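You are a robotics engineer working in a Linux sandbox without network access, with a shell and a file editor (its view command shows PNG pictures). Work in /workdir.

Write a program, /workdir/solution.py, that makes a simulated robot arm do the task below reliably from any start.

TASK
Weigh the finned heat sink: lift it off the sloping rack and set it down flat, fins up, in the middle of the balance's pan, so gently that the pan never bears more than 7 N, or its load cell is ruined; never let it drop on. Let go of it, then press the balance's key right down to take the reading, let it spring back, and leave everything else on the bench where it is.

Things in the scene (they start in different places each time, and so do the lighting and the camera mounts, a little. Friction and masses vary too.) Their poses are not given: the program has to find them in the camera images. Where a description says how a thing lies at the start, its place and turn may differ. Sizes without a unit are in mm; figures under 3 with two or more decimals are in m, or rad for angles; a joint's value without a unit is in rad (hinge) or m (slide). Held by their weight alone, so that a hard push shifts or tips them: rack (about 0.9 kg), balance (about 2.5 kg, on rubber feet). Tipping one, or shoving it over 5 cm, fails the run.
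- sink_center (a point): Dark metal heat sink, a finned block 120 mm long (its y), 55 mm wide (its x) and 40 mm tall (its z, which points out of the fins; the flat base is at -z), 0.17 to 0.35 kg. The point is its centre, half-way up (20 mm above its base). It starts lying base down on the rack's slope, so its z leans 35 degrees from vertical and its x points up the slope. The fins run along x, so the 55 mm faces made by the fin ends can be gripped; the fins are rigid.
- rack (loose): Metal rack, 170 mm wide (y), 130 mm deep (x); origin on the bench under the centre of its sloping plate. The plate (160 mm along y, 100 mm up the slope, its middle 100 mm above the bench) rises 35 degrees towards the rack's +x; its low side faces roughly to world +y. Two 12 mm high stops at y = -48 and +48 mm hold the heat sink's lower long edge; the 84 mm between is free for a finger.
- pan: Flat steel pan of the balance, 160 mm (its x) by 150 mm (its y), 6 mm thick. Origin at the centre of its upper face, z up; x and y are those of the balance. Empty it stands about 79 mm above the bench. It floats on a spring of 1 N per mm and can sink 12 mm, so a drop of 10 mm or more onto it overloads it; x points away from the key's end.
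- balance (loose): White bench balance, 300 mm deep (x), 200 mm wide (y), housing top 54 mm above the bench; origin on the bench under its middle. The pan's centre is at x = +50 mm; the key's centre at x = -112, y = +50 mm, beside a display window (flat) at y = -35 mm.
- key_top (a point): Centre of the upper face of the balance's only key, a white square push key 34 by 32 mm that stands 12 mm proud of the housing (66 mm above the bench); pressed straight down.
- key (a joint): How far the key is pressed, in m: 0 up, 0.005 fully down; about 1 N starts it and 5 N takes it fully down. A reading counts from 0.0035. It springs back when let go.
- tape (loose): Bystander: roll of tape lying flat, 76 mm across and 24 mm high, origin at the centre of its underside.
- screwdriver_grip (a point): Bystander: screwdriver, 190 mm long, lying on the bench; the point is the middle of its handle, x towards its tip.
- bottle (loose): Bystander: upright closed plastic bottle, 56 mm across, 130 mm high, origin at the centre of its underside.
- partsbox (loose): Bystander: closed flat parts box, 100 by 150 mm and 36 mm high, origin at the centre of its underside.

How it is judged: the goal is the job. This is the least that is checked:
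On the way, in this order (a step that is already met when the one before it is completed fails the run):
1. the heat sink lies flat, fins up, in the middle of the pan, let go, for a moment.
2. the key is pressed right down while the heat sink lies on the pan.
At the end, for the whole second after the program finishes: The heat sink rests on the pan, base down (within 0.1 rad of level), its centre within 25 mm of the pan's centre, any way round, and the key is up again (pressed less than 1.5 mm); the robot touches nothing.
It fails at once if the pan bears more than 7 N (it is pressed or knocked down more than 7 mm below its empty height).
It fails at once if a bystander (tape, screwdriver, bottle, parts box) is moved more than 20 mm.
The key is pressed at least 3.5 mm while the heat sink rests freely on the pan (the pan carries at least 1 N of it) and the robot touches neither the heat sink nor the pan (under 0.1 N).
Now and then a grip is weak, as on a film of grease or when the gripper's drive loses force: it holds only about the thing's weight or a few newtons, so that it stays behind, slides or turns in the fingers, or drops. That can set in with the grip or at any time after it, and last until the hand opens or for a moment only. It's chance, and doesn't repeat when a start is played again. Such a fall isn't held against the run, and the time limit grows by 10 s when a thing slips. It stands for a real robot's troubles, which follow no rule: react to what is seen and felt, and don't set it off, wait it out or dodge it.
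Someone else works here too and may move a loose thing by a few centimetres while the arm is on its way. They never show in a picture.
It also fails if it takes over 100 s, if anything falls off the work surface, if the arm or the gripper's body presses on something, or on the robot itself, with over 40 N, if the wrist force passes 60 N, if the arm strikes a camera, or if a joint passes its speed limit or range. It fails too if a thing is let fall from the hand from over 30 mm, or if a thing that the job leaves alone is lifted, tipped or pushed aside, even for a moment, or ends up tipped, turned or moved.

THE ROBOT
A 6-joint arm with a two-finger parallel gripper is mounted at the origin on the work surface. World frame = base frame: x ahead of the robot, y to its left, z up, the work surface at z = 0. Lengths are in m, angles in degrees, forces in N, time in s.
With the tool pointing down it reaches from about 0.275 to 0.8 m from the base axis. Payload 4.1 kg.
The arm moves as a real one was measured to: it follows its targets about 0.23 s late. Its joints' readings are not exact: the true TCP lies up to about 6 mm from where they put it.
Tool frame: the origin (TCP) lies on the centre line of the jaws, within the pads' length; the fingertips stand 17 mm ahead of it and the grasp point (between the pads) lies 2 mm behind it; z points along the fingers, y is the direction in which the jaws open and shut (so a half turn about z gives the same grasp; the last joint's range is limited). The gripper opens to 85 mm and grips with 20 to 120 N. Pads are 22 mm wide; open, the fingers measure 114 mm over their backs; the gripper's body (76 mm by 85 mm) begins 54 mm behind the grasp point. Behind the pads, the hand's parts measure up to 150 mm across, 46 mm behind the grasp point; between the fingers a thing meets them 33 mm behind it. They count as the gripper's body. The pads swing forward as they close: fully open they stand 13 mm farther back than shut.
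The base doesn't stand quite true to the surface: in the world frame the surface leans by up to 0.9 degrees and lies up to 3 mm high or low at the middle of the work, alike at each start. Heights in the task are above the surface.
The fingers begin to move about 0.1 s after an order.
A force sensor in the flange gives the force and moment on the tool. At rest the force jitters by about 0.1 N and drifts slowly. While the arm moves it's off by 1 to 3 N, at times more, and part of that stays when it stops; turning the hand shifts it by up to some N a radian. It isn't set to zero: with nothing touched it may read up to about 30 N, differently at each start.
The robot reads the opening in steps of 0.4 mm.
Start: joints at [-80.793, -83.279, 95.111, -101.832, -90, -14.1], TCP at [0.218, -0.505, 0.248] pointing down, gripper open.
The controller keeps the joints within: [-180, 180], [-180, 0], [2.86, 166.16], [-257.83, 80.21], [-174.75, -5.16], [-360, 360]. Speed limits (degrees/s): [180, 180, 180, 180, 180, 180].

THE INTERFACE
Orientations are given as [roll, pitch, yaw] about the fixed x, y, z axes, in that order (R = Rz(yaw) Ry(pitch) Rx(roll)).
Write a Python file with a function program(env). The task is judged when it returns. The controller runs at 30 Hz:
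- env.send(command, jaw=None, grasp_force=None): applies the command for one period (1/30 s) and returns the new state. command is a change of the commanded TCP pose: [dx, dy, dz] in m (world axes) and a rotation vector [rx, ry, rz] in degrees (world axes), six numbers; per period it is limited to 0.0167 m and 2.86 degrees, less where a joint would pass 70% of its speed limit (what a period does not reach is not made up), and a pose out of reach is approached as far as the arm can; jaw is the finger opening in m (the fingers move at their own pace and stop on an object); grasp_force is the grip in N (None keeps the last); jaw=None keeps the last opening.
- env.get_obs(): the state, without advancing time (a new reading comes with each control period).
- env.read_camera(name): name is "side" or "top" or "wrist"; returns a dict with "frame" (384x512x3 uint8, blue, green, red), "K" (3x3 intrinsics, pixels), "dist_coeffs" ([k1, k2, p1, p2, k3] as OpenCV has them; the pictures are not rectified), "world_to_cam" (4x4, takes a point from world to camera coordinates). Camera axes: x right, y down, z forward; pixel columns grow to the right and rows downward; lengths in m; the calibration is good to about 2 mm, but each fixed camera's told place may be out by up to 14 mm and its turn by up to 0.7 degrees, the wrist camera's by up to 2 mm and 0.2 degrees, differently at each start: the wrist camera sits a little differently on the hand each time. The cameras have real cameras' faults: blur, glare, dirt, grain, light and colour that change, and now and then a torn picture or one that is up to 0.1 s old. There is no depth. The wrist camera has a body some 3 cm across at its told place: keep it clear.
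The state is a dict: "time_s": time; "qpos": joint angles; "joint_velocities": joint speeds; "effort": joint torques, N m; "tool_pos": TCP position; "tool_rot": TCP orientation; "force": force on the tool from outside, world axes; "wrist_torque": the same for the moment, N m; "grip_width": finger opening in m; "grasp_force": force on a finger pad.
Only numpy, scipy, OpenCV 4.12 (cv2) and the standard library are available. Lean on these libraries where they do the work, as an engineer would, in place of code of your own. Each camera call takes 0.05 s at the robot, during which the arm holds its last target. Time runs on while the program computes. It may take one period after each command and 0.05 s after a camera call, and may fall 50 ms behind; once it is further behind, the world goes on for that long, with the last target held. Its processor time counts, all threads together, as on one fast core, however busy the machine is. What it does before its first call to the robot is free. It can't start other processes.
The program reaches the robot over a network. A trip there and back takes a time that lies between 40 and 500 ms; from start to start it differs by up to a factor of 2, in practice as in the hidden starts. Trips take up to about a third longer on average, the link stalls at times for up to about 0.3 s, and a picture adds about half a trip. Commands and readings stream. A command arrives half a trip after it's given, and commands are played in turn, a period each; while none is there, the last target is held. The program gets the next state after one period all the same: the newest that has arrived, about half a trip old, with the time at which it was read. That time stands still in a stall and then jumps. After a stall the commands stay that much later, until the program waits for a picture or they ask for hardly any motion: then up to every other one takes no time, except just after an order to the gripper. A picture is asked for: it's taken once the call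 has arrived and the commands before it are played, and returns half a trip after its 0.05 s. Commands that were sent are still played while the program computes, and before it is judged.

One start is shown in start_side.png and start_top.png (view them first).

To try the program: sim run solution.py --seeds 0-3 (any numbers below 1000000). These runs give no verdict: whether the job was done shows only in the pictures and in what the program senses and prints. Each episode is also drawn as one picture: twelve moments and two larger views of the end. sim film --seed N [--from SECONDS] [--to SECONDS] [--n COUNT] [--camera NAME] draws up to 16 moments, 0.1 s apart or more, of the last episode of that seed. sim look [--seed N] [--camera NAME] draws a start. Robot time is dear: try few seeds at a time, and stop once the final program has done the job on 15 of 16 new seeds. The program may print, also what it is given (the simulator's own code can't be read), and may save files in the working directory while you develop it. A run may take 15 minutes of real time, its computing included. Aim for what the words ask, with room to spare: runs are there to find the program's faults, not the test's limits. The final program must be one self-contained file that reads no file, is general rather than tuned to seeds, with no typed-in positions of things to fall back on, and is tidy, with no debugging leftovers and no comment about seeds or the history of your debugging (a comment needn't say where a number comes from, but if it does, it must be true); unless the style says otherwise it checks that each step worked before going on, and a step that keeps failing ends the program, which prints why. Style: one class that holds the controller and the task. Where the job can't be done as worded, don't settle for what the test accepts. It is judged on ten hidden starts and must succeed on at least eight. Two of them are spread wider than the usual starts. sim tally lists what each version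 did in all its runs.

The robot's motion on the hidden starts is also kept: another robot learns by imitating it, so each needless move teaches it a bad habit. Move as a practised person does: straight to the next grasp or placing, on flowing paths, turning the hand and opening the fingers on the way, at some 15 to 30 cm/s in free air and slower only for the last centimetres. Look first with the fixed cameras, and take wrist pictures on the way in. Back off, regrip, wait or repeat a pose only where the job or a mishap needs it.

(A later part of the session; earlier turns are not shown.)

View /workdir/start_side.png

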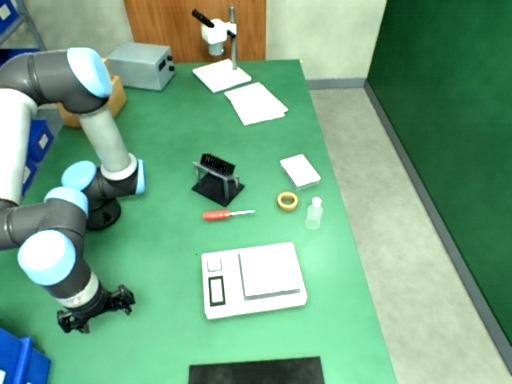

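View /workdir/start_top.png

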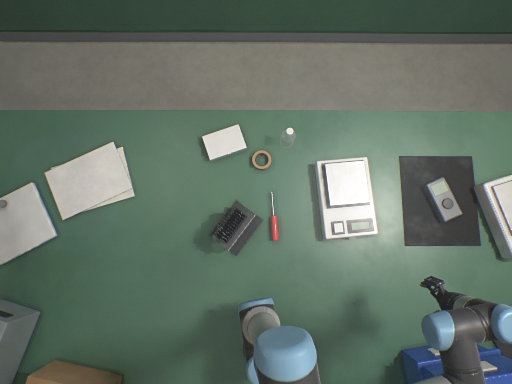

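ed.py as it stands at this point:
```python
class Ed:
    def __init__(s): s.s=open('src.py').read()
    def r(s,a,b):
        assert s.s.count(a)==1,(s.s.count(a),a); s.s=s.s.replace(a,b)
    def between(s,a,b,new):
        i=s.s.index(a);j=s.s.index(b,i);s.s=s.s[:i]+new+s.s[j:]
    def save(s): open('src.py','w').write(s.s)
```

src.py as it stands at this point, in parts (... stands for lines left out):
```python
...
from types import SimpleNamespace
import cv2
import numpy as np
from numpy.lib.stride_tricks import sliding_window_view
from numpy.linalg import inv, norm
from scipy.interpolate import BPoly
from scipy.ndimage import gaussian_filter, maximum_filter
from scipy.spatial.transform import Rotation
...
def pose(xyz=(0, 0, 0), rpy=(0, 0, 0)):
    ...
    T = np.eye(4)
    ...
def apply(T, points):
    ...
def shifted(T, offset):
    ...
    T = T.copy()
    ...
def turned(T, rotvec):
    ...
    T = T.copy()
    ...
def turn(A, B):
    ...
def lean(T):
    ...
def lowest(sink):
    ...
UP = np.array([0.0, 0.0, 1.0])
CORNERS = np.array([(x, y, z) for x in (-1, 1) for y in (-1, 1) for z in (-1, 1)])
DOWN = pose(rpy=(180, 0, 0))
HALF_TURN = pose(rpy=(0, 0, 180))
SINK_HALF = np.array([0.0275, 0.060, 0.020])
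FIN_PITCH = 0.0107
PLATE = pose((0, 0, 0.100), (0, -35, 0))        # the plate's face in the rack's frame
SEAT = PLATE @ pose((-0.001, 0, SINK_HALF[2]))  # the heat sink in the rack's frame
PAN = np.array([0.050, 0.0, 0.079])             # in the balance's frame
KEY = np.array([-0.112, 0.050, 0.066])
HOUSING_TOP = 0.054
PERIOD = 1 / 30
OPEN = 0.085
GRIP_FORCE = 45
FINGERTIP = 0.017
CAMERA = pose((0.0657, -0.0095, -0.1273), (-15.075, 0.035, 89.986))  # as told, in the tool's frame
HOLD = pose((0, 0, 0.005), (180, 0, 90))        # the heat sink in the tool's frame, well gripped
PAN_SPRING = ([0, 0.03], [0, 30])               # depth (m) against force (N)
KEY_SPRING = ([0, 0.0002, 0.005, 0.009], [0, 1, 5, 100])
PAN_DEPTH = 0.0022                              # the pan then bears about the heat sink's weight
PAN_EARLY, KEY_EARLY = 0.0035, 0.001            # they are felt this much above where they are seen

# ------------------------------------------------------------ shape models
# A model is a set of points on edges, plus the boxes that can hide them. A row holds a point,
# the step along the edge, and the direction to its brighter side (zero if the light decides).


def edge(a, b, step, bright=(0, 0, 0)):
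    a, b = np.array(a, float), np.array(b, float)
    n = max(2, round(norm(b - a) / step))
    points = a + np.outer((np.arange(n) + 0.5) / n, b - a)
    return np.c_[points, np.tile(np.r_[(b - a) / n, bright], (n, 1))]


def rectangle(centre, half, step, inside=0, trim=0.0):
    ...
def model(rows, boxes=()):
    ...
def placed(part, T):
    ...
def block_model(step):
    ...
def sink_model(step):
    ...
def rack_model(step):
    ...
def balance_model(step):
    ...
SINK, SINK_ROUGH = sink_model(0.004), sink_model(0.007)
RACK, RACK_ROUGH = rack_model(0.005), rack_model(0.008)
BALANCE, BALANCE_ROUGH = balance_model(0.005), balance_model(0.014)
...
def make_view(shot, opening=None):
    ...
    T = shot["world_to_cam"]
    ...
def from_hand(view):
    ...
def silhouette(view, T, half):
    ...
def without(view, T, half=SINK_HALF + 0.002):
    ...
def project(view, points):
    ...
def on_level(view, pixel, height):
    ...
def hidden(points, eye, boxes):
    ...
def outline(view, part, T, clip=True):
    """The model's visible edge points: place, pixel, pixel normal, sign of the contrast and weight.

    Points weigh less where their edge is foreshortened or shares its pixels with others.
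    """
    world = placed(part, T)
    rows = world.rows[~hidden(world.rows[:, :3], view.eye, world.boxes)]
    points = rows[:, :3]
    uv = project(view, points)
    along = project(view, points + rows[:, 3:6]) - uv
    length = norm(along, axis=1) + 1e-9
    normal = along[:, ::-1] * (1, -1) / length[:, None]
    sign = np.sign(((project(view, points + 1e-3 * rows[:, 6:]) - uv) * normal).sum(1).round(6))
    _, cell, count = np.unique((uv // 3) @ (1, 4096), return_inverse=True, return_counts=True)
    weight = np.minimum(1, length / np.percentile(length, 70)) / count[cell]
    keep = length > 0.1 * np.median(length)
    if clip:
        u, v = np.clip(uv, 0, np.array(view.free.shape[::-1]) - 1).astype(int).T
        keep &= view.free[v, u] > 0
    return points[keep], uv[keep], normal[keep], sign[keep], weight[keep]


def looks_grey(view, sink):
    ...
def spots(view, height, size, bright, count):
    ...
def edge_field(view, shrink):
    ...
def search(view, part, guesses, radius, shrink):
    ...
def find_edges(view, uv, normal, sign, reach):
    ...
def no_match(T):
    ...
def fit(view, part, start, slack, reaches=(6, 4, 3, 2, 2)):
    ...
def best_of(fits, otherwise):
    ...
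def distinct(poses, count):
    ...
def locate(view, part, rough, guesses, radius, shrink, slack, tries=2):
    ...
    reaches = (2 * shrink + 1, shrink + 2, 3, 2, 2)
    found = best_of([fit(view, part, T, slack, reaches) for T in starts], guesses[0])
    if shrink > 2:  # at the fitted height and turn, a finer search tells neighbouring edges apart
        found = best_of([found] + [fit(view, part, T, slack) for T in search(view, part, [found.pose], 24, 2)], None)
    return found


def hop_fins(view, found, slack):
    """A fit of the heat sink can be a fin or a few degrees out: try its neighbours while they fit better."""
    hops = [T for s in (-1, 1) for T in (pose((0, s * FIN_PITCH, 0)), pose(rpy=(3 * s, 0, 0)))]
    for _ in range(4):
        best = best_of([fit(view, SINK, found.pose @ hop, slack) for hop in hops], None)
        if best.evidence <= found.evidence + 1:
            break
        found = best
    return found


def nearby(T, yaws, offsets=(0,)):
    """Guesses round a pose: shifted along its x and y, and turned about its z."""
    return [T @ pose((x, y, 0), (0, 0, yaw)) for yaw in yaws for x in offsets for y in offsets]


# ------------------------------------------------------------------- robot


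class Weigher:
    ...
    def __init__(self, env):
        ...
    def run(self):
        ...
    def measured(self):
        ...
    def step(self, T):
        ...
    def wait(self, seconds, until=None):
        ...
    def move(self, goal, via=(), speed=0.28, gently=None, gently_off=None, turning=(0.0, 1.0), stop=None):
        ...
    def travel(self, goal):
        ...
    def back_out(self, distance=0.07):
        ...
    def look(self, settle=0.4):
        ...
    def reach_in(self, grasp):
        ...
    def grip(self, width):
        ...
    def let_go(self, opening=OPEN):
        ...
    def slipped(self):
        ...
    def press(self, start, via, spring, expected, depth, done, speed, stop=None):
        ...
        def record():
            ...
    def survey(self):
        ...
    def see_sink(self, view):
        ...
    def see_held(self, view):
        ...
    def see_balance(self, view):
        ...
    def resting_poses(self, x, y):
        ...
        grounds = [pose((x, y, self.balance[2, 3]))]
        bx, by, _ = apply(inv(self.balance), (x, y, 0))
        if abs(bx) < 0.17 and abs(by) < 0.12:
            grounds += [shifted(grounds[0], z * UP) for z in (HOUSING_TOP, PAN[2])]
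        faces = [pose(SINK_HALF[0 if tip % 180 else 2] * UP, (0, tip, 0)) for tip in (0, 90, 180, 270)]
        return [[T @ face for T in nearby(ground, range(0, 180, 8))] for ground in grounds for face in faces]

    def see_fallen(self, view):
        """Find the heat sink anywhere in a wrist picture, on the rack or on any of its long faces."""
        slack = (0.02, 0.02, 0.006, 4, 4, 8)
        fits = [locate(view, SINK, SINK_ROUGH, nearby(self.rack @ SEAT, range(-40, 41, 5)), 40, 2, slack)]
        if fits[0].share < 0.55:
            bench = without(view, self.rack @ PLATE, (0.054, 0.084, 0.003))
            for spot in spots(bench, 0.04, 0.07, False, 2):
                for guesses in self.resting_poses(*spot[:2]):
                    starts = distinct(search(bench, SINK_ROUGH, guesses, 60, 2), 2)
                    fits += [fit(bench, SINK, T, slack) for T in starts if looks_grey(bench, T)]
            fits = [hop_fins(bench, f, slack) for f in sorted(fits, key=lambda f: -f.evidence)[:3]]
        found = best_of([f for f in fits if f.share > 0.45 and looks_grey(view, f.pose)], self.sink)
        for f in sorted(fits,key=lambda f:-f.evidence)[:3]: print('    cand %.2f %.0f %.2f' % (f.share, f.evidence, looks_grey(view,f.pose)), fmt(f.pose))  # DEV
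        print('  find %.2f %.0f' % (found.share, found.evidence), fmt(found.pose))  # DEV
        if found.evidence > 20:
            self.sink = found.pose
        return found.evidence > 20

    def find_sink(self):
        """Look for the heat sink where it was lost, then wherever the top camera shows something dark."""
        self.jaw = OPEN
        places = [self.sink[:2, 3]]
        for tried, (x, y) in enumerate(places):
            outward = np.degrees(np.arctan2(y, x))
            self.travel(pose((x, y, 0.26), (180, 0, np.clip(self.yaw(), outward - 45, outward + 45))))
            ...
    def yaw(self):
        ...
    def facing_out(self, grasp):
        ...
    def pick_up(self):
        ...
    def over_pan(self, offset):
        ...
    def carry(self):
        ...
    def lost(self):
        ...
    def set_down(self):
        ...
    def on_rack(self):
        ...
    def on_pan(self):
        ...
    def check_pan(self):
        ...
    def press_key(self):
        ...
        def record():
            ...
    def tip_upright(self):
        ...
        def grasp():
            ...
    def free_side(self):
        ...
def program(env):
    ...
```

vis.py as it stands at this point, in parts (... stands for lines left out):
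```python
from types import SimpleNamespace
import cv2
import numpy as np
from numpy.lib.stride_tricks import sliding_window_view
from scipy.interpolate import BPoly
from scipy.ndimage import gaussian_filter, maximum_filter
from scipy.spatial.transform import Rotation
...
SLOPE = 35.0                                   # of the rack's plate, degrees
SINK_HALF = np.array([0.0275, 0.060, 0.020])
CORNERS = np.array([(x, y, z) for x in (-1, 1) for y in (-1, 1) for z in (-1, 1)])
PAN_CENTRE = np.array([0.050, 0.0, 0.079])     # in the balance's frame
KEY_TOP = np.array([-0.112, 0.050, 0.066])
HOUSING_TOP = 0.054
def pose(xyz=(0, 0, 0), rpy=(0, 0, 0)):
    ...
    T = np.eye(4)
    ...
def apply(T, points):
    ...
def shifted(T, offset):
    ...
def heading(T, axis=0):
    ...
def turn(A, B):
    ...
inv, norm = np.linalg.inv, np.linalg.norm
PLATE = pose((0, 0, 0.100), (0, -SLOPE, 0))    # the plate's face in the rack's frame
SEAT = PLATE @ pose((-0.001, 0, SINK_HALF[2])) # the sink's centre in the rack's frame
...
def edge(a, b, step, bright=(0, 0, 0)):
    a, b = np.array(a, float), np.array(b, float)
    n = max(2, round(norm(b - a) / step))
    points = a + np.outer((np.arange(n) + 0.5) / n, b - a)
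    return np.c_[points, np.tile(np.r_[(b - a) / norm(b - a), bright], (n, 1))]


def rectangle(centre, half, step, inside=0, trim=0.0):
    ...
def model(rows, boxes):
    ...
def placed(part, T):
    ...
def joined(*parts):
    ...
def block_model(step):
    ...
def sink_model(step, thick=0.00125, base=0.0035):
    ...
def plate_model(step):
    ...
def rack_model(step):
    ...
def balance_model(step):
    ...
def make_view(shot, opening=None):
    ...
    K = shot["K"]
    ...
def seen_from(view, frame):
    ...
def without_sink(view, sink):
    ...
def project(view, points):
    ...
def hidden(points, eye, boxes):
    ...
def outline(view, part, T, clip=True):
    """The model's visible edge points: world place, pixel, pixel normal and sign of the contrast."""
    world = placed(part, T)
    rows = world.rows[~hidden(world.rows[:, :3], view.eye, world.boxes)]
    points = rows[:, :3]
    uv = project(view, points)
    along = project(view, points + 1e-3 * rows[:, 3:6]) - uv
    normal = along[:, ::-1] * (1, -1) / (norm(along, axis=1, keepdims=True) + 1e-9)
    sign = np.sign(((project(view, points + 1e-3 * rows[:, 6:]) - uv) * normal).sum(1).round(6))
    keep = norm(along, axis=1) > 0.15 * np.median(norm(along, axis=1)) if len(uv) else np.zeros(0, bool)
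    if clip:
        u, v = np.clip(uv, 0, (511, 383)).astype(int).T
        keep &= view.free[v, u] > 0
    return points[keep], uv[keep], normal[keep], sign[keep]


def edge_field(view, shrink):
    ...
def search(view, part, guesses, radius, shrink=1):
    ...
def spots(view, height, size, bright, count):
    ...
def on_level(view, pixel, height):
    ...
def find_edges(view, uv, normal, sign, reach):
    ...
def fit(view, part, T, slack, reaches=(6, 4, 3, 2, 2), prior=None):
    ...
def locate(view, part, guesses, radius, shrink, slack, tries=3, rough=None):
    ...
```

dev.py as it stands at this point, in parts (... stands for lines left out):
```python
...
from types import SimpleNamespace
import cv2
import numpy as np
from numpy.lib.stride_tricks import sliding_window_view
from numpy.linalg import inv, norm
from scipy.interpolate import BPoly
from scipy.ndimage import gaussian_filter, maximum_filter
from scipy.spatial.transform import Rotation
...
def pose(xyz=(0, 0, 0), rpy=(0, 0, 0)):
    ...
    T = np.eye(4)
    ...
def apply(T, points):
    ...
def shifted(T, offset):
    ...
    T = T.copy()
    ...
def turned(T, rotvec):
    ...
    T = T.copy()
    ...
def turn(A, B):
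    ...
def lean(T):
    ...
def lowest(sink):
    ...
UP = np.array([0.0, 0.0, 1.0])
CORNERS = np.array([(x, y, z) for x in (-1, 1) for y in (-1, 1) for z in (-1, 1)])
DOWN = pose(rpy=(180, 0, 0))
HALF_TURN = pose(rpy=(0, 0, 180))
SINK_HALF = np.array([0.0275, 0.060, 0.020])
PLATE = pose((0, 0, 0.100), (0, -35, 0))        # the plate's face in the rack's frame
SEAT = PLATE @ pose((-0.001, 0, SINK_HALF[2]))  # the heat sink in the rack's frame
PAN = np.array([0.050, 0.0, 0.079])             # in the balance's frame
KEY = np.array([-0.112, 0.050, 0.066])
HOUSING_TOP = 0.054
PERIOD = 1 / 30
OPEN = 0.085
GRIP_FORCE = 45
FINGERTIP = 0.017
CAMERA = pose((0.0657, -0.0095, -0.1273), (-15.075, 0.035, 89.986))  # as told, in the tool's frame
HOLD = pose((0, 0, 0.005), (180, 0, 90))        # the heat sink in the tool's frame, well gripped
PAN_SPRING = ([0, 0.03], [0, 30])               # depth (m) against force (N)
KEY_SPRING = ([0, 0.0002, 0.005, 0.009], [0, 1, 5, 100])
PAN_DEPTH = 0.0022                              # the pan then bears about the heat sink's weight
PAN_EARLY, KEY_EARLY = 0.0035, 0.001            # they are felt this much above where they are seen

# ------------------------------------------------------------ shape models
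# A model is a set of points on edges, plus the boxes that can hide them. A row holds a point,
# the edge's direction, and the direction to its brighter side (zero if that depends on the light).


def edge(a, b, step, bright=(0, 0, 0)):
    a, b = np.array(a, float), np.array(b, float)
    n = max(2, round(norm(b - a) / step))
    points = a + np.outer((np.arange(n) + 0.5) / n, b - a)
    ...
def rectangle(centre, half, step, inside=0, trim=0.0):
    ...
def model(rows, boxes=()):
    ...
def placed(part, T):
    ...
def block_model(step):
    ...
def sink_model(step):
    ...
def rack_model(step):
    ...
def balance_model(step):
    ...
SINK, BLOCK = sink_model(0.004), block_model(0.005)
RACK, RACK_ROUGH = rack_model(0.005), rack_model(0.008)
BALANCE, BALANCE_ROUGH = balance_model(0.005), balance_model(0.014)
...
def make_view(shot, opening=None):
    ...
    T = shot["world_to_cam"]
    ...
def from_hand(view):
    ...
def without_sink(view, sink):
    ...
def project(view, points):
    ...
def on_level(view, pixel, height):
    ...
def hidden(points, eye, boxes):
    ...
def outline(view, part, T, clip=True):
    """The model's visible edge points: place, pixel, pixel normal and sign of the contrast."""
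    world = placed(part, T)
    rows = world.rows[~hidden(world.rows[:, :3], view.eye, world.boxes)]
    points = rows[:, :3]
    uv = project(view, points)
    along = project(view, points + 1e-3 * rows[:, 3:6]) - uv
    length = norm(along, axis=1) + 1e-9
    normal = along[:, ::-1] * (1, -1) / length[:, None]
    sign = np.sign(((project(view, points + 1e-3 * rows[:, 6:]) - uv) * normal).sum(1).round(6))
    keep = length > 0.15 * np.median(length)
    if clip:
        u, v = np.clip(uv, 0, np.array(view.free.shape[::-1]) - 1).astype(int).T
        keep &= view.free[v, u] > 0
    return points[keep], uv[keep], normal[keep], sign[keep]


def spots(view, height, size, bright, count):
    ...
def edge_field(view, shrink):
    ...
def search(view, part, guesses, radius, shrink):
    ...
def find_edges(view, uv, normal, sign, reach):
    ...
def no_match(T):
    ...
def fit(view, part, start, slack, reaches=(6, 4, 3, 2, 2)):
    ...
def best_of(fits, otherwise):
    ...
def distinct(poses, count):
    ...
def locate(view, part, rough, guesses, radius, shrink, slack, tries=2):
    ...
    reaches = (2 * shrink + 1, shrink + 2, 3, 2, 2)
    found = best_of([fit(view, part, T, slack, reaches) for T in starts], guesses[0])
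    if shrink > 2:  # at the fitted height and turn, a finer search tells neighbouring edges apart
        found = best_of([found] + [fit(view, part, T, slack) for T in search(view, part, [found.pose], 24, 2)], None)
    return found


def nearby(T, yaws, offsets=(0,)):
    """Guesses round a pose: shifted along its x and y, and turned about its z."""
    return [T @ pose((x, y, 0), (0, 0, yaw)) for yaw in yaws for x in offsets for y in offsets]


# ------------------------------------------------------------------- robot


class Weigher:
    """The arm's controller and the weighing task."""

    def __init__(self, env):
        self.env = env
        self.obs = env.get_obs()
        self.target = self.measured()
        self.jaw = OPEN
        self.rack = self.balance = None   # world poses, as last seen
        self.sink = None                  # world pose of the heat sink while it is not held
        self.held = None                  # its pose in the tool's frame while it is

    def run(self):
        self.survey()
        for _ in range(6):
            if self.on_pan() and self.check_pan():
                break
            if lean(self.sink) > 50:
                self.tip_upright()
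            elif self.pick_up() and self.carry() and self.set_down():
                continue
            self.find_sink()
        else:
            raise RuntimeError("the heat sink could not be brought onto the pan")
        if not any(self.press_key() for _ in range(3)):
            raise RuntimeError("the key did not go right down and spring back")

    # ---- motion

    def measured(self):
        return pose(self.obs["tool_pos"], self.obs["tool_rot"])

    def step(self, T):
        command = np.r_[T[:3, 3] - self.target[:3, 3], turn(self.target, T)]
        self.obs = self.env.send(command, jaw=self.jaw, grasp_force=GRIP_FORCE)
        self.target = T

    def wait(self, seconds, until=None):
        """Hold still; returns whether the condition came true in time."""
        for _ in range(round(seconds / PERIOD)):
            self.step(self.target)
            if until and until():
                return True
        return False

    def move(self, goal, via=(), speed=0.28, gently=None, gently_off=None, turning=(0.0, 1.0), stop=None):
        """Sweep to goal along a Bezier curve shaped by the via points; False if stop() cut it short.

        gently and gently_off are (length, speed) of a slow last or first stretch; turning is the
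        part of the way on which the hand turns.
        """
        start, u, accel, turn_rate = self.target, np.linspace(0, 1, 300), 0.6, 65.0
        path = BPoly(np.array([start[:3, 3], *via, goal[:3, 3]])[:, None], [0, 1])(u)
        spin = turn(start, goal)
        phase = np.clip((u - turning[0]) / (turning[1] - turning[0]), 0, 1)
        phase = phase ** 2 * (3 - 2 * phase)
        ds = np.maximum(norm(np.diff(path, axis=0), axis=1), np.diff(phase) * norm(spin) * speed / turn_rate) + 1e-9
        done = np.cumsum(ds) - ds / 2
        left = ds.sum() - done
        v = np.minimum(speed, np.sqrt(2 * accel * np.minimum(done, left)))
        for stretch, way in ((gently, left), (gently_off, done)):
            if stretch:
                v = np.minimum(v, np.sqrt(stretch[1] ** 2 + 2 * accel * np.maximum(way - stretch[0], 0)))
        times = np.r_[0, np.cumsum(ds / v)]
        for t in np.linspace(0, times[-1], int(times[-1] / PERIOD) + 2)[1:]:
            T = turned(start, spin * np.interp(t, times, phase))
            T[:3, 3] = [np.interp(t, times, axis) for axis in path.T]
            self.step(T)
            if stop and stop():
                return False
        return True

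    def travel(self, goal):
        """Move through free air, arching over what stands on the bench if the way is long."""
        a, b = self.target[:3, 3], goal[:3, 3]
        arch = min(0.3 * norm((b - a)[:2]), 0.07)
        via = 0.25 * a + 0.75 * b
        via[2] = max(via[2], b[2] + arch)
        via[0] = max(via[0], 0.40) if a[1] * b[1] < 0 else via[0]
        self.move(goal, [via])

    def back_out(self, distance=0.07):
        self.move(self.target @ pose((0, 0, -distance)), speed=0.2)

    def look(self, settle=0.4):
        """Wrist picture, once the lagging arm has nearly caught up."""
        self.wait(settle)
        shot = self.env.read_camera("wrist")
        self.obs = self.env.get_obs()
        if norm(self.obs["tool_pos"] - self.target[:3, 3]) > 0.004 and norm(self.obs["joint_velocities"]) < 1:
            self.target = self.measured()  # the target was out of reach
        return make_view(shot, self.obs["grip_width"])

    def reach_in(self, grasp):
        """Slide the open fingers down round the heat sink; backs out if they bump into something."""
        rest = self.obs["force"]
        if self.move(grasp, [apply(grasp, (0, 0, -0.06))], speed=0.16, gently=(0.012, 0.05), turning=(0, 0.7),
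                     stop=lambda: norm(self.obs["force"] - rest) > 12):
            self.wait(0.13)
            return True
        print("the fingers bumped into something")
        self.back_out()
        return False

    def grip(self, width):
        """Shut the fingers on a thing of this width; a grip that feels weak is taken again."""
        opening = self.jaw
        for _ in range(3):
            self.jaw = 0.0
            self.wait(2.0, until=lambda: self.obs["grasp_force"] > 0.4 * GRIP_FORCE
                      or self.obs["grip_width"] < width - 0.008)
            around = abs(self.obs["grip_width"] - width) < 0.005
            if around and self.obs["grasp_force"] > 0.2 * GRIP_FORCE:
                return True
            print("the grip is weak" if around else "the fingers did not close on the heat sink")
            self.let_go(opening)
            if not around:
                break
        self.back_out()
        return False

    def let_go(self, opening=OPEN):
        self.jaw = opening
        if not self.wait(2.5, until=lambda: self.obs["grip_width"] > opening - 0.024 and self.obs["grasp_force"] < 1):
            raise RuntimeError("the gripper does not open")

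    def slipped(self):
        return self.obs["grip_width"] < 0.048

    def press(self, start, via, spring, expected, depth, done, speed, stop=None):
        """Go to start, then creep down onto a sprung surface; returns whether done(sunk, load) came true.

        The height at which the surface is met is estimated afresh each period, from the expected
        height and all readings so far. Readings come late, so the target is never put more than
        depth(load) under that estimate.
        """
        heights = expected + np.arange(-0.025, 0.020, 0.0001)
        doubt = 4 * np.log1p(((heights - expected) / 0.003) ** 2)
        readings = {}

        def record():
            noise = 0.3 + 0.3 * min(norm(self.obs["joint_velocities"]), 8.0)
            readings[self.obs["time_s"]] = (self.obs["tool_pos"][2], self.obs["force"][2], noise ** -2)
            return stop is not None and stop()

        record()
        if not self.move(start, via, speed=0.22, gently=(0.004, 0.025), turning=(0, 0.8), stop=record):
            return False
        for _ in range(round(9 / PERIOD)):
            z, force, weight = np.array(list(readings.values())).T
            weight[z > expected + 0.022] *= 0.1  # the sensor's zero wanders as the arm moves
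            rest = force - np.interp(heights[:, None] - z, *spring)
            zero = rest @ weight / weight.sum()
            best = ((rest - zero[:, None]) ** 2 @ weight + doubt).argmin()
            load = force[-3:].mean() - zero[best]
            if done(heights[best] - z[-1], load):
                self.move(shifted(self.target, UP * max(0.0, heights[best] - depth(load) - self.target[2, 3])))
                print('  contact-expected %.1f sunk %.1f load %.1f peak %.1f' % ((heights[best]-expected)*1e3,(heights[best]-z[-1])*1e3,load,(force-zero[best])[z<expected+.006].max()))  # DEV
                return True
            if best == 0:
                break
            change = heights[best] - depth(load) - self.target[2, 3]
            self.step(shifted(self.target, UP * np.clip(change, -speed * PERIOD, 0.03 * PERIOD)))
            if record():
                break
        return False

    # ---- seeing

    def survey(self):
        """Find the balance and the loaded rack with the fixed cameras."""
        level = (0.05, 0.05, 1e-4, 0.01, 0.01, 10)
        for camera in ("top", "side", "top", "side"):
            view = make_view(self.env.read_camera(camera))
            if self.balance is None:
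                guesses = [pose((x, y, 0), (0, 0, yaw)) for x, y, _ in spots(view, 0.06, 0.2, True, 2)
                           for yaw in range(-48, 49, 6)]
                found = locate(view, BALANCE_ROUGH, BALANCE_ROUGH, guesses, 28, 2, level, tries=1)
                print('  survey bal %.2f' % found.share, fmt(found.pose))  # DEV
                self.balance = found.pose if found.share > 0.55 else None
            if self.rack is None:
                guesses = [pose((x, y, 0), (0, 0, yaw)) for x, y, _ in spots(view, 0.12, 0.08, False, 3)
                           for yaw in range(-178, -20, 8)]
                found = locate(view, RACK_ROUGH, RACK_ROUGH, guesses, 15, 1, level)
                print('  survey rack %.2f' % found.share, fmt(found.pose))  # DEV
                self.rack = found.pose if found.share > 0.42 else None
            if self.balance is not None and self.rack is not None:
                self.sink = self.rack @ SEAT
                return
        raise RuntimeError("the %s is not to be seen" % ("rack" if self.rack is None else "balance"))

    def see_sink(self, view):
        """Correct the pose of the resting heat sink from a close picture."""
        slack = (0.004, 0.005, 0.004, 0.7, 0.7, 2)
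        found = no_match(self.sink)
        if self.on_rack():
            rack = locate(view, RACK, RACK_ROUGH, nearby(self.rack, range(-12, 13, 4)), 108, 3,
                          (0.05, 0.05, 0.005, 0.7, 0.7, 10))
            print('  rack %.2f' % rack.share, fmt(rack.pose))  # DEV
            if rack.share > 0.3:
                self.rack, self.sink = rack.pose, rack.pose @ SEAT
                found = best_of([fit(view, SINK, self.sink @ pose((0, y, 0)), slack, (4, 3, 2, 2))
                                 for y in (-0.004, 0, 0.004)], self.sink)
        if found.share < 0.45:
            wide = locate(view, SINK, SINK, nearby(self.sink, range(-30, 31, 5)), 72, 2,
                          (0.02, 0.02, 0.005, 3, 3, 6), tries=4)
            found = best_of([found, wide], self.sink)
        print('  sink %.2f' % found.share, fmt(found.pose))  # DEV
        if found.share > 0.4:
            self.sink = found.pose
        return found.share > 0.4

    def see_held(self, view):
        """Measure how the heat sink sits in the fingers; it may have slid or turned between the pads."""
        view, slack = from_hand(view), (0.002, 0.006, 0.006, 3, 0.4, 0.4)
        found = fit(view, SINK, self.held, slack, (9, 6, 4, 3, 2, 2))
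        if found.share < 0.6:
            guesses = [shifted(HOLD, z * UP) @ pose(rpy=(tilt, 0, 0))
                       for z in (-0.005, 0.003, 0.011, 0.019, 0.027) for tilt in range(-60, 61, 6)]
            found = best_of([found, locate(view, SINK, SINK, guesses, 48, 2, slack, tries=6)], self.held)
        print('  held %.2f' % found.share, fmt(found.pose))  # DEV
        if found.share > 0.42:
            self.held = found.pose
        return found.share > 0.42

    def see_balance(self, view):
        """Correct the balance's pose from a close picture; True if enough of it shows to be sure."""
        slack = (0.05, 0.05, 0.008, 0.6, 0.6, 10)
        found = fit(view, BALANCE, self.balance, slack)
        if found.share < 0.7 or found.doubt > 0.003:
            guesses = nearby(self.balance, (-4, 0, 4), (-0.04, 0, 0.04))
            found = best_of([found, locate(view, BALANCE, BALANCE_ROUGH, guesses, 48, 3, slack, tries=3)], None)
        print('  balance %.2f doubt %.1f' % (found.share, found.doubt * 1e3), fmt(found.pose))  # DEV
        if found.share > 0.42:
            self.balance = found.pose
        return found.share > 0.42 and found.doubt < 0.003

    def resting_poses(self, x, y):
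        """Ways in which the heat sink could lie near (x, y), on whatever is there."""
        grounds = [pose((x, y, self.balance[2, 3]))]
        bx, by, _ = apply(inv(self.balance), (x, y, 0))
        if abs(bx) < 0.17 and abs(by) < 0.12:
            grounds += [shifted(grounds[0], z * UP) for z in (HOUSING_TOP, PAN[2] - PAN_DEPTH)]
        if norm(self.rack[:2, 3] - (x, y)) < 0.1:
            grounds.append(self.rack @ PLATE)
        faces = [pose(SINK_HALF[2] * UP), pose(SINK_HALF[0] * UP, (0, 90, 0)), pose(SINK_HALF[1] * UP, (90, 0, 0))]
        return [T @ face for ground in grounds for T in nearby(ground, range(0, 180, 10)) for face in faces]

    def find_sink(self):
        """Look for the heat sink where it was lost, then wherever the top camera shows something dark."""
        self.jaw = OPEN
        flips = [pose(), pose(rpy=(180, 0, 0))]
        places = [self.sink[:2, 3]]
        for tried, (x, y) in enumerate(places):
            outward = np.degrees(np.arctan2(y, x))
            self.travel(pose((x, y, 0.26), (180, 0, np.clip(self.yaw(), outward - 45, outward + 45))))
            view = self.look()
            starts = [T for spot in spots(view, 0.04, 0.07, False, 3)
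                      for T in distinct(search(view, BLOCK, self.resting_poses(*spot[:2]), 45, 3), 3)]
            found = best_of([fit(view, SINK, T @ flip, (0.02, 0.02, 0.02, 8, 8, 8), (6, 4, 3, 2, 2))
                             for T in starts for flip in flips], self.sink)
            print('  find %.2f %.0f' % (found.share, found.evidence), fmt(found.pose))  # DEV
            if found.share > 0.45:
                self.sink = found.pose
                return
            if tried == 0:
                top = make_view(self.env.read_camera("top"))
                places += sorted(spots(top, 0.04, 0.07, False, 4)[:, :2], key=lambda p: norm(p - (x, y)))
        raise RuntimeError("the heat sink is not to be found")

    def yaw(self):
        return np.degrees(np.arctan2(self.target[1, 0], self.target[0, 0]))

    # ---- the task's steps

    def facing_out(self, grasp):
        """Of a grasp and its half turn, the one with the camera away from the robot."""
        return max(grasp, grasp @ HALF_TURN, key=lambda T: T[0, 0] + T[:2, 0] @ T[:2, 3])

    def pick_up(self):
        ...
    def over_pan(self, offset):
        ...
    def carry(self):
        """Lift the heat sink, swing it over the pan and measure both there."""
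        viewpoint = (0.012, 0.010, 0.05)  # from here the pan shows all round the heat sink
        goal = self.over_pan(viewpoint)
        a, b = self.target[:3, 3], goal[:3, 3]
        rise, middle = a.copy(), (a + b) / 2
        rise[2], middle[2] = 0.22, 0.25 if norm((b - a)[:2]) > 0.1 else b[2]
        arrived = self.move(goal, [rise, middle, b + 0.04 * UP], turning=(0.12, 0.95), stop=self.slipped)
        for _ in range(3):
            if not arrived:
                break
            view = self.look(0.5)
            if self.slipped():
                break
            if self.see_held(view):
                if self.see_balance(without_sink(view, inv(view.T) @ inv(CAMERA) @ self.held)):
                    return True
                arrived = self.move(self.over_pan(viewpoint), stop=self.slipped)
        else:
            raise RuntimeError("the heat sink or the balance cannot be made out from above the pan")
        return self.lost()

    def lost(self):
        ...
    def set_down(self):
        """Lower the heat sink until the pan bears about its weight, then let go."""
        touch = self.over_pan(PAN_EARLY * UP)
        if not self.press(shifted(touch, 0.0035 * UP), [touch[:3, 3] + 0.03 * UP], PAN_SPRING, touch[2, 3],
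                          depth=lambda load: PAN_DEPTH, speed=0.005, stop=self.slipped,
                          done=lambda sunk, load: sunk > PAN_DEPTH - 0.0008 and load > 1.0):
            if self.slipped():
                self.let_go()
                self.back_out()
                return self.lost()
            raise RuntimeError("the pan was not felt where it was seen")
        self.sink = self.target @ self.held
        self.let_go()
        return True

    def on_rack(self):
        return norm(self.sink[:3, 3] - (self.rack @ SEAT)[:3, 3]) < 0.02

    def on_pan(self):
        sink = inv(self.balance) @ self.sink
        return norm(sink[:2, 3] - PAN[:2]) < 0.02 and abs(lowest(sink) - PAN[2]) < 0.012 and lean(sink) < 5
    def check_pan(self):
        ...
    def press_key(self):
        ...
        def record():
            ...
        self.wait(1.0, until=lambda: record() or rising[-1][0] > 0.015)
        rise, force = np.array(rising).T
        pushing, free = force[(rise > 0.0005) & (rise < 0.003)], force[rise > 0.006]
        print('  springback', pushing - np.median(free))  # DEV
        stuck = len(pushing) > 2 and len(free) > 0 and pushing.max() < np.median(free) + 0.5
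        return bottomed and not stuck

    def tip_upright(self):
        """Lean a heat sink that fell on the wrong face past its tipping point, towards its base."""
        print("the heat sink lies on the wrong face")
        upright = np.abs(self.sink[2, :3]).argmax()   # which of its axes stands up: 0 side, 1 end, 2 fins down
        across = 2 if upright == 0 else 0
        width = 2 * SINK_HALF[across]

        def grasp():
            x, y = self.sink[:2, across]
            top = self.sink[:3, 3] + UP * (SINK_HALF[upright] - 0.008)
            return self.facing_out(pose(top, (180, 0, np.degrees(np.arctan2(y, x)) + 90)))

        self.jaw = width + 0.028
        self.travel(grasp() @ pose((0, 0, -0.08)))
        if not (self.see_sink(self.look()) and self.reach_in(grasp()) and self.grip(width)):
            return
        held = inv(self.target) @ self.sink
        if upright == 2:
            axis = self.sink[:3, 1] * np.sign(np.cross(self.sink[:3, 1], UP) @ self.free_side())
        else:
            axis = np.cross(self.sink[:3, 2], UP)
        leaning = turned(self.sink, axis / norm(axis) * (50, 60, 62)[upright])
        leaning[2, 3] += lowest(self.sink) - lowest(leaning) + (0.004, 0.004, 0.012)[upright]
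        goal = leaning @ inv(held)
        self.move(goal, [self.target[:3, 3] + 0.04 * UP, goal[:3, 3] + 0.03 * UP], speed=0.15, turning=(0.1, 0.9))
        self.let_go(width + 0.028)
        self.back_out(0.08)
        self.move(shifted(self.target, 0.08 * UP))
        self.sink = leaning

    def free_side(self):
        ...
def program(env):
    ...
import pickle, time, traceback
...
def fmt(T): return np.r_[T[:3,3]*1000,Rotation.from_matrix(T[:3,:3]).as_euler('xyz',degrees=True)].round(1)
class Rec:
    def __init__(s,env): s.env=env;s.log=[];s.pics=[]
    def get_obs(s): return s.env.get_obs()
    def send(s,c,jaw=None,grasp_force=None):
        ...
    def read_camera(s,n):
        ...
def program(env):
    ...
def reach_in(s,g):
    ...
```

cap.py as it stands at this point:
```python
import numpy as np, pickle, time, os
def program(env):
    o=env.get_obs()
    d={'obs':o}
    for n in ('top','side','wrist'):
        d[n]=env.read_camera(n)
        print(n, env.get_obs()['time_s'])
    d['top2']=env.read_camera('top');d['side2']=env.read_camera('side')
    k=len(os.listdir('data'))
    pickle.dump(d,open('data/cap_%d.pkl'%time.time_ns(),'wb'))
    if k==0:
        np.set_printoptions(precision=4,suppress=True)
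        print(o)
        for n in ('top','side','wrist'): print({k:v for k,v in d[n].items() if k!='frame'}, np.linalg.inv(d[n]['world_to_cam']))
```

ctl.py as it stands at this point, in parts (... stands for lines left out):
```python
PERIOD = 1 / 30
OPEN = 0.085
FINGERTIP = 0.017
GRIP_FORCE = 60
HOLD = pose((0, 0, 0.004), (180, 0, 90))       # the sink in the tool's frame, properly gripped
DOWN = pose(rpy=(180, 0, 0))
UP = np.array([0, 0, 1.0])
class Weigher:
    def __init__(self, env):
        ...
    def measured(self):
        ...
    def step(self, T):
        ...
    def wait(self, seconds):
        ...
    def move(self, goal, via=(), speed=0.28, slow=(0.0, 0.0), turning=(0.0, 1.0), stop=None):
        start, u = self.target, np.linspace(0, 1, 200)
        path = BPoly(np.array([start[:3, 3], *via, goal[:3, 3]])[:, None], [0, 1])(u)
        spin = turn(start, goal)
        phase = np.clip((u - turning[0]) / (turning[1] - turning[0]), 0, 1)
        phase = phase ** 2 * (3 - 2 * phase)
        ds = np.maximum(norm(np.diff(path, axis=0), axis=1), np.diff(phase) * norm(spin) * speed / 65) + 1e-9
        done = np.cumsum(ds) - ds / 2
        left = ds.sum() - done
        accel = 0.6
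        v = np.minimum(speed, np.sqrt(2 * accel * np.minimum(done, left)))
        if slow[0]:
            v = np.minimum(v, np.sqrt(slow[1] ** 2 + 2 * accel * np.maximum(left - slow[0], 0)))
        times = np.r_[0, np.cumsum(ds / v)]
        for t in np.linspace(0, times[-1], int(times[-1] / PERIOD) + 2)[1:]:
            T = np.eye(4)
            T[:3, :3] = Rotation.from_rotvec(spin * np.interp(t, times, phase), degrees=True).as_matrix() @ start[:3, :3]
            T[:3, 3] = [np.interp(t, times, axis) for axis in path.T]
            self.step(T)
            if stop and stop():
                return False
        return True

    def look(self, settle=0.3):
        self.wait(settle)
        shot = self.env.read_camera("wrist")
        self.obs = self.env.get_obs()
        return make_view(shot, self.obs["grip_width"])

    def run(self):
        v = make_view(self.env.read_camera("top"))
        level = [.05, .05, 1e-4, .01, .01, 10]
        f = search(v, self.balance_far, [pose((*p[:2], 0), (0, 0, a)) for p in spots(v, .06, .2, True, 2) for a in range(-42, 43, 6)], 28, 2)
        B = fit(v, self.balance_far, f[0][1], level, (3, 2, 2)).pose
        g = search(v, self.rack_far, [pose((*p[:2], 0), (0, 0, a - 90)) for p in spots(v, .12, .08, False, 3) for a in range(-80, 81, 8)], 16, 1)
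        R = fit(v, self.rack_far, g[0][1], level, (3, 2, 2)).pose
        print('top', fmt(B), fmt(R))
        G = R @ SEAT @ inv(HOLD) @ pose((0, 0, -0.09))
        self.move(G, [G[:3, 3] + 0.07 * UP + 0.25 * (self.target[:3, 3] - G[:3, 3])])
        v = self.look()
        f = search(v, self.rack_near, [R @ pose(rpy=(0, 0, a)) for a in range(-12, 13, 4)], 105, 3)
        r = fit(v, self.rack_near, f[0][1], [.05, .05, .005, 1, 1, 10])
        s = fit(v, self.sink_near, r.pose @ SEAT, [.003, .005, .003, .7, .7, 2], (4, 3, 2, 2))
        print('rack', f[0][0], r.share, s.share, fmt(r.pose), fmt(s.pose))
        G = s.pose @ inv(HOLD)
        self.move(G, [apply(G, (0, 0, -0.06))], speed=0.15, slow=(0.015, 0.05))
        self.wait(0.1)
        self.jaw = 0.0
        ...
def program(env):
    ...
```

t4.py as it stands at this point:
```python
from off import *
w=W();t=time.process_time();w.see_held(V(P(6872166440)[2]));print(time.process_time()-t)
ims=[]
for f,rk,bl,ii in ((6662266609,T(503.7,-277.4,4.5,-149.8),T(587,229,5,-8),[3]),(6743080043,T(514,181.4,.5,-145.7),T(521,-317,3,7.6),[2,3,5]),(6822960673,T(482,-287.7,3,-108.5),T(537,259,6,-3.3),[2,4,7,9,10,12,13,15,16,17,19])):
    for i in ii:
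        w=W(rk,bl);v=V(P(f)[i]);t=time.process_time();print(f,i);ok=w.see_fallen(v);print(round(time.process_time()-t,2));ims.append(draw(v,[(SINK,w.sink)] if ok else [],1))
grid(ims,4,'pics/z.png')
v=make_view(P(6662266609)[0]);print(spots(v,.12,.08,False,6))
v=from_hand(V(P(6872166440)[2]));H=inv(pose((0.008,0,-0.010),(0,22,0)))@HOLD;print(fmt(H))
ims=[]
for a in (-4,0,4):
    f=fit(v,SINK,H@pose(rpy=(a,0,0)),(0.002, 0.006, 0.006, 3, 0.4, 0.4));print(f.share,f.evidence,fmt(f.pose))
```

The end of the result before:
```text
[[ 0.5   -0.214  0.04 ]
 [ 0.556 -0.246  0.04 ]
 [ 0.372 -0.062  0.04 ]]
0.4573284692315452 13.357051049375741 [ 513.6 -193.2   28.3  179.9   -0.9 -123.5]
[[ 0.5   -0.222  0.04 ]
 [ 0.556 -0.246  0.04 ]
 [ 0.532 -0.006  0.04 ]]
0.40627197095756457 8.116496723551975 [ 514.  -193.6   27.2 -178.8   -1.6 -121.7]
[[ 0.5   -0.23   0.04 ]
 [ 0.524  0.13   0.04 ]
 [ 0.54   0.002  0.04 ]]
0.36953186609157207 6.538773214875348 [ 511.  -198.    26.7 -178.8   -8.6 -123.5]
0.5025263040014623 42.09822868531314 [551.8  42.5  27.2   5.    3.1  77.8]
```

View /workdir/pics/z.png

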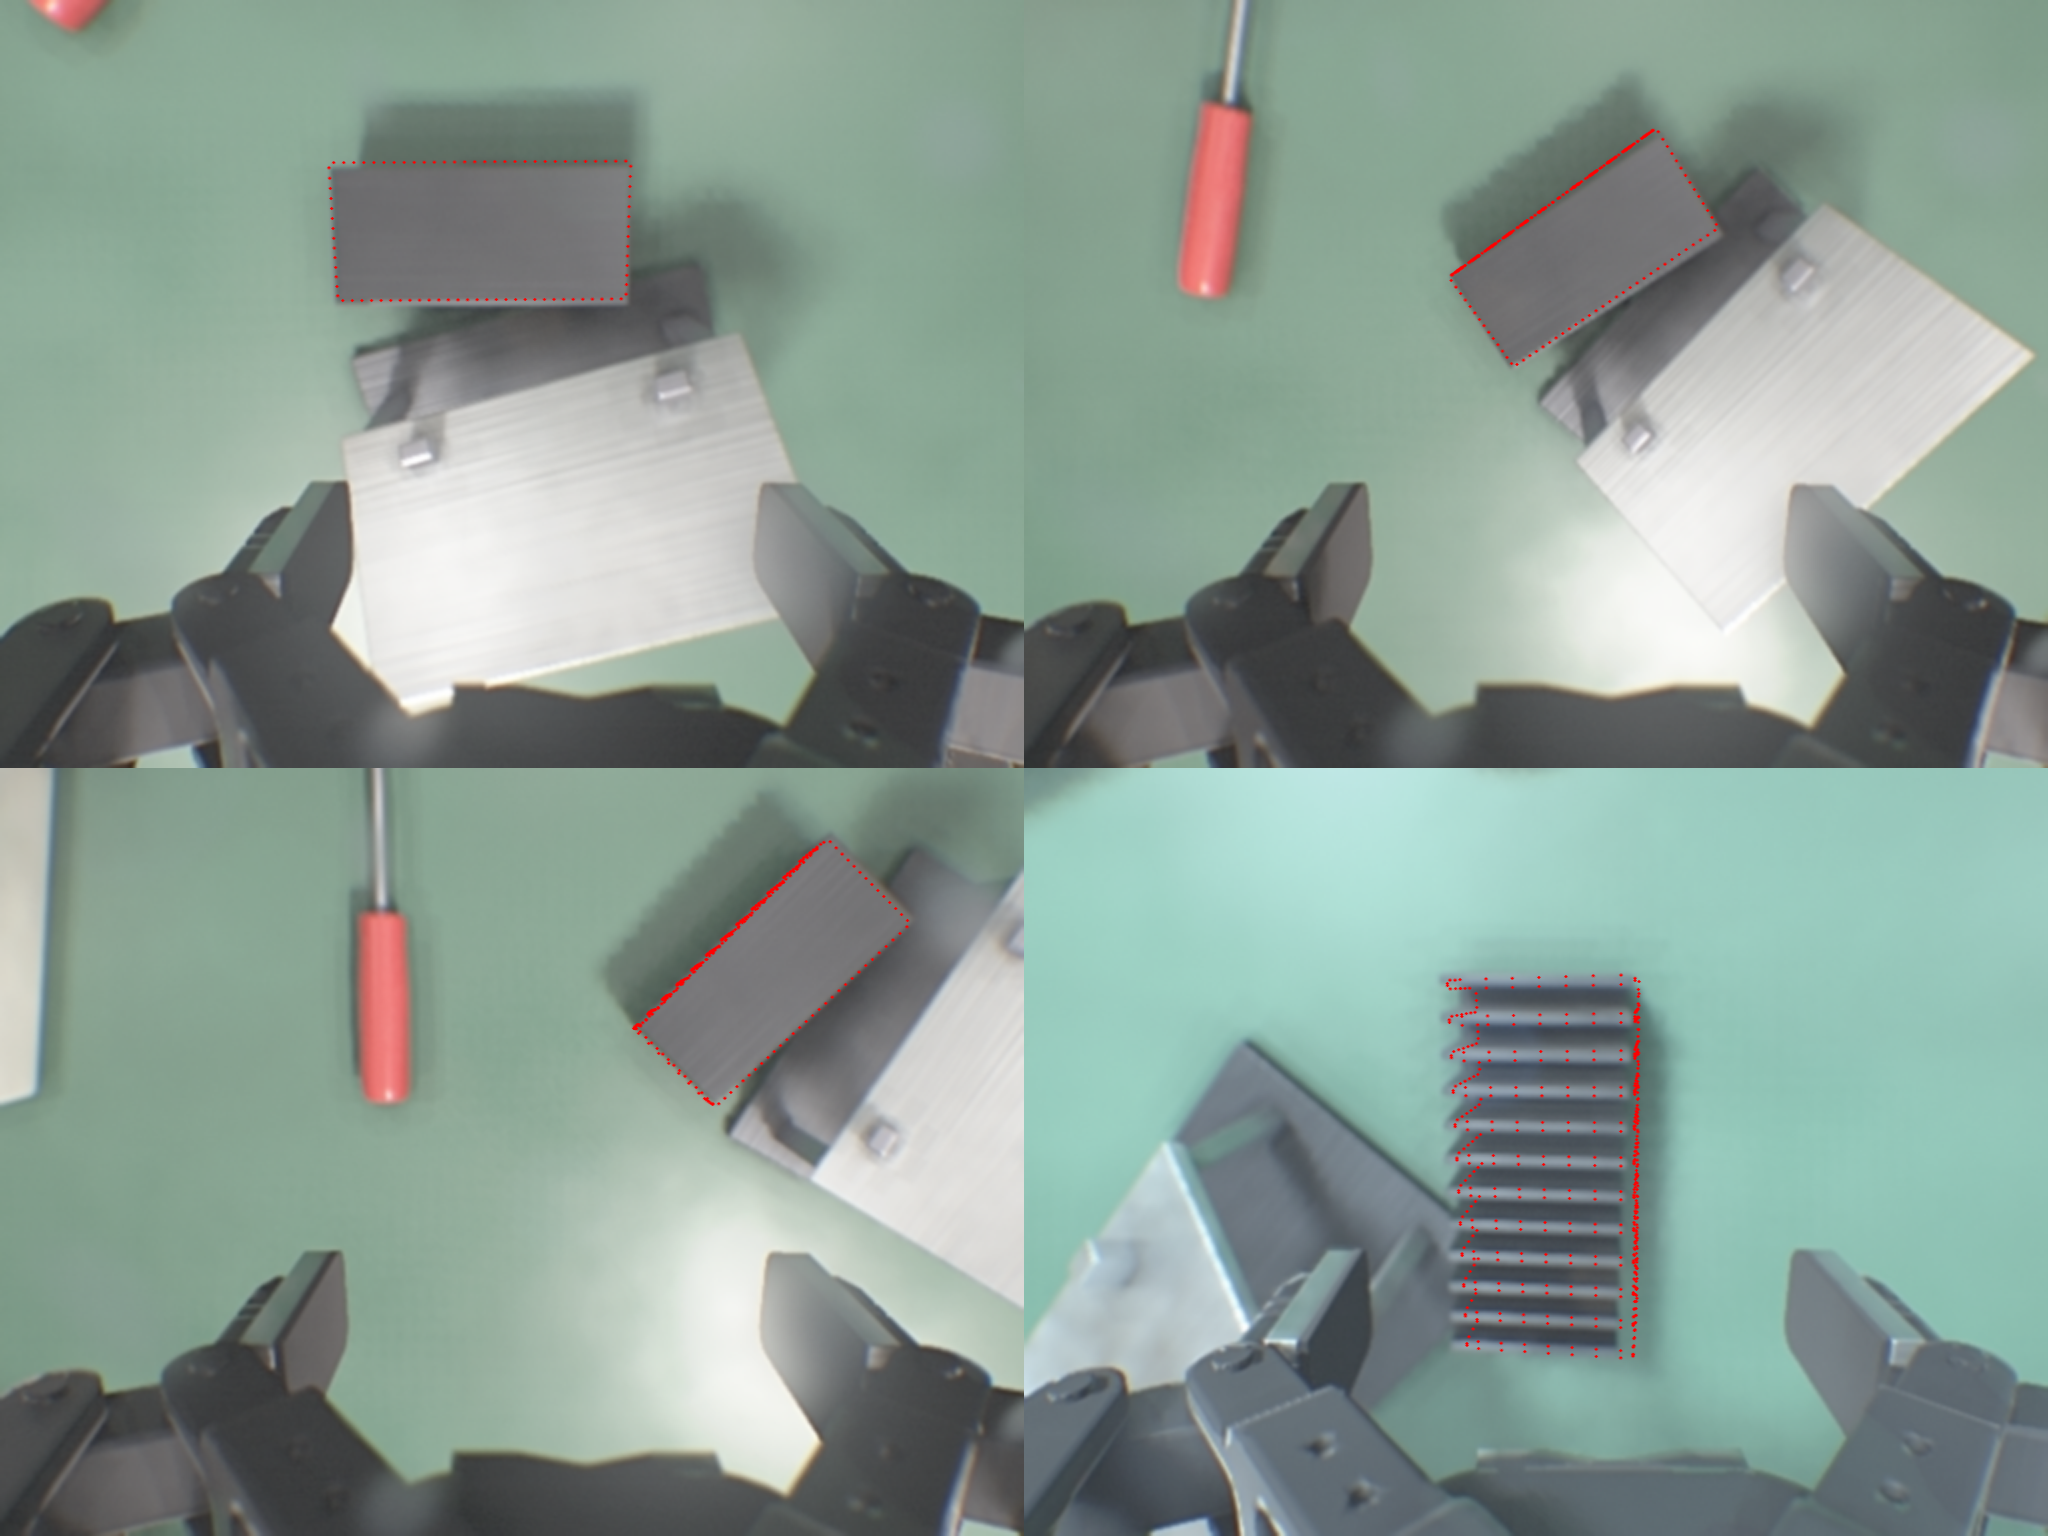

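```bash
cd /workdir; python3 - <<'E'
from ed import Ed
e=Ed()
e.r("np.r_[(b - a) / n, bright]","np.r_[(b - a) / norm(b - a), bright]")
e.r("the step along the edge, and","the edge's direction, and")
e.r("project(view, points + rows[:, 3:6])","project(view, points + 1e-3 * rows[:, 3:6])")
e.r("np.minimum(1, length / np.percentile(length, 70))","np.minimum(1, 2 * length / np.percentile(length, 80))")
e.r("length > 0.1 * np.median","length > 0.15 * np.median")
e.between("def hop_fins","def nearby",'''def hop_fins(view, found, slack):
    """A fit of the heat sink can be some fins or degrees out: try its neighbours while they fit better."""
    hops = [pose((0, n * FIN_PITCH, 0)) for n in (-3, -2, -1, 1, 2, 3)]
    hops += [pose(rpy=rpy) for s in (-3, 3) for rpy in ((s, 0, 0), (0, s, 0)) if slack[4] > 1 or rpy[0]]
    for _ in range(3):
        fits = [fit(view, SINK, found.pose @ hop, slack) for hop in hops]
        best = max(fits, key=lambda f: f.share * (f.evidence > 0.6 * found.evidence))
        if best.share < found.share + 0.01:
            break
        found = best
    return found


''')
e.between("    def resting_poses","    def find_sink",'''    def see_fallen(self, view):
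        """Find the heat sink, fins up, anywhere in a wrist picture: on the rack, the bench or the balance."""
        slack = (0.02, 0.02, 0.006, 4, 4, 8)
        found = locate(view, SINK, SINK_ROUGH, nearby(self.rack @ SEAT, range(-40, 41, 5)), 40, 2, slack)
        if found.share < 0.55:
            fits = [found]
            for x, y, _ in spots(view, 0.04, 0.07, False, 3):
                on_balance = (np.abs(apply(inv(self.balance), (x, y, 0))[:2]) < (0.19, 0.14)).all()
                for ground in (0, HOUSING_TOP, PAN[2]) if on_balance else (0, 0.008):
                    lying = pose((x, y, self.balance[2, 3] + ground + SINK_HALF[2]))
                    fits.append(locate(view, SINK, SINK_ROUGH, nearby(lying, range(0, 180, 5)), 56, 2, slack))
            found = best_of([f for f in fits if looks_grey(view, f.pose)], self.sink)
            found = hop_fins(view, found, slack) if found.share > 0.25 else found
        print('  find %.2f %.0f' % (found.share, found.evidence), fmt(found.pose))  # DEV
        if found.share > 0.48 and found.evidence > 30:
            self.sink = found.pose
            return True
        return False

''')
e.r('"the heat sink is not to be found"','"the heat sink is nowhere to be seen lying fins up"')
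i=e.s.index("    def tip_upright");j=e.s.index("def program(");e.s=e.s[:i].rstrip()+"\n\n\n"+e.s[j:]
e.between("        for _ in range(6):\n            if self.on_pan()","        if not any(self.press_key",'''        for _ in range(5):
            if not self.on_pan():
                if not self.pick_up():
                    self.find_sink()
                    continue
                if not (self.carry() and self.set_down()):
                    self.lost()
                    continue
            if self.check_pan():
                break
            self.find_sink()
        else:
            raise RuntimeError("the heat sink could not be brought onto the pan")
''')
e.between("        return self.lost()\n\n    def lost","    def on_rack",'''        return False

    def set_down(self):
        """Lower the heat sink until the pan bears about its weight, then let go."""
        touch = self.over_pan(PAN_EARLY * UP)
        has_slid = norm(turn(HOLD, self.held)) > 4 or norm((self.held - HOLD)[:3, 3]) > 0.007
        creep = 0.008 if has_slid else 0.0035
        if not self.press(shifted(touch, creep * UP), [touch[:3, 3] + 0.03 * UP], PAN_SPRING, touch[2, 3],
                          depth=lambda load: PAN_DEPTH, speed=0.005, stop=self.slipped,
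                          done=lambda sunk, load: sunk > PAN_DEPTH - 0.0008 and load > 1.0):
            if self.slipped():
                return False
            raise RuntimeError("the pan was not felt where it was seen")
        self.sink = self.target @ self.held
        self.let_go()
        return True

    def lost(self):
        """The fingers are empty: the heat sink stayed on the rack, or it fell and must be looked for."""
        print("the heat sink slipped out of the fingers")
        self.jaw = OPEN
        self.sink, seat = self.measured() @ self.held, self.rack @ SEAT
        if norm(self.sink[:3, 3] - seat[:3, 3]) < 0.07:
            self.sink = seat
        else:
            self.find_sink()

''')
e.r("""            self.travel(pose((x, y, 0.26), (180, 0, np.clip(self.yaw(), outward - 45, outward + 45))))
""","""            yaw = np.degrees(np.arctan2(self.target[1, 0], self.target[0, 0]))
            self.travel(pose((x, y, 0.26), (180, 0, np.clip(yaw, outward - 45, outward + 45))))
""")
e.between("    def yaw(self)","    # ---- the task's steps","")
e.r("(force-zero[best])[z<expected+.006].max()","(force-zero[best])[z<heights[best]+.006].max()")
e.r("""        self.move(goal, [via])
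""","""        self.move(goal, [a + 0.1 * UP, via] if a[2] < min(0.16, b[2]) else [via])
""")
e.save()
E
sed -i 's/\[2,4,7,9,10,12,13,15,16,17,19\]/[2,7,13,16]/' t4.py; OMP_NUM_THREADS=1 python3 t4.py
```

```text
  held 0.79 [-12.8  -0.3   9.6 159.   -0.   90. ]
1.2128773400000001
6662266609 3
  find 0.64 132 [ 512.3 -265.7  122.1    1.   -36.  -151. ]
0.13
6743080043 2
  find 0.62 97 [553.6  40.9  32.    1.    2.6  76. ]
1.97
6743080043 3
  find 0.58 77 [553.7  46.9  28.7   3.9  -2.4  75.4]
1.7
6743080043 5
  find 0.71 63 [ 580.7 -308.8  105.7   -0.4    1.2   97.9]
2.84
6822960673 2
  find 0.00 -inf [ 485.9 -276.   118.8    0.   -35.  -108.5]
1.49
6822960673 7
  find 0.13 -29 [ 472.  -252.9  118.1   -0.5  -30.6 -108.6]
2.09
6822960673 13
  find 0.17 -28 [ 497.8 -258.3   25.3    0.4    9.8   56.5]
1.45
6822960673 16
  find 0.16 -33 [ 498.7 -255.5   34.6    0.1    8.5   56.2]
1.54
[[ 0.268  0.098  0.12 ]
 [ 0.524 -0.278  0.12 ]
 [ 0.732  0.218  0.12 ]
 [ 0.668  0.33   0.12 ]
 [ 0.676  0.458  0.12 ]
 [ 0.692 -0.022  0.12 ]]
[-13.    0.   10.9 158.   -0.   90. ]
0.7669762298831106 65.55129322475665 [-12.9  -0.2   9.1 158.   -0.   89.9]
0.7859173948757462 68.87903946348275 [-12.8  -0.3   9.6 159.   -0.   90. ]
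0.770735343396225 66.37404961507468 [-12.7  -0.3  10.1 159.9  -0.   90. ]
```

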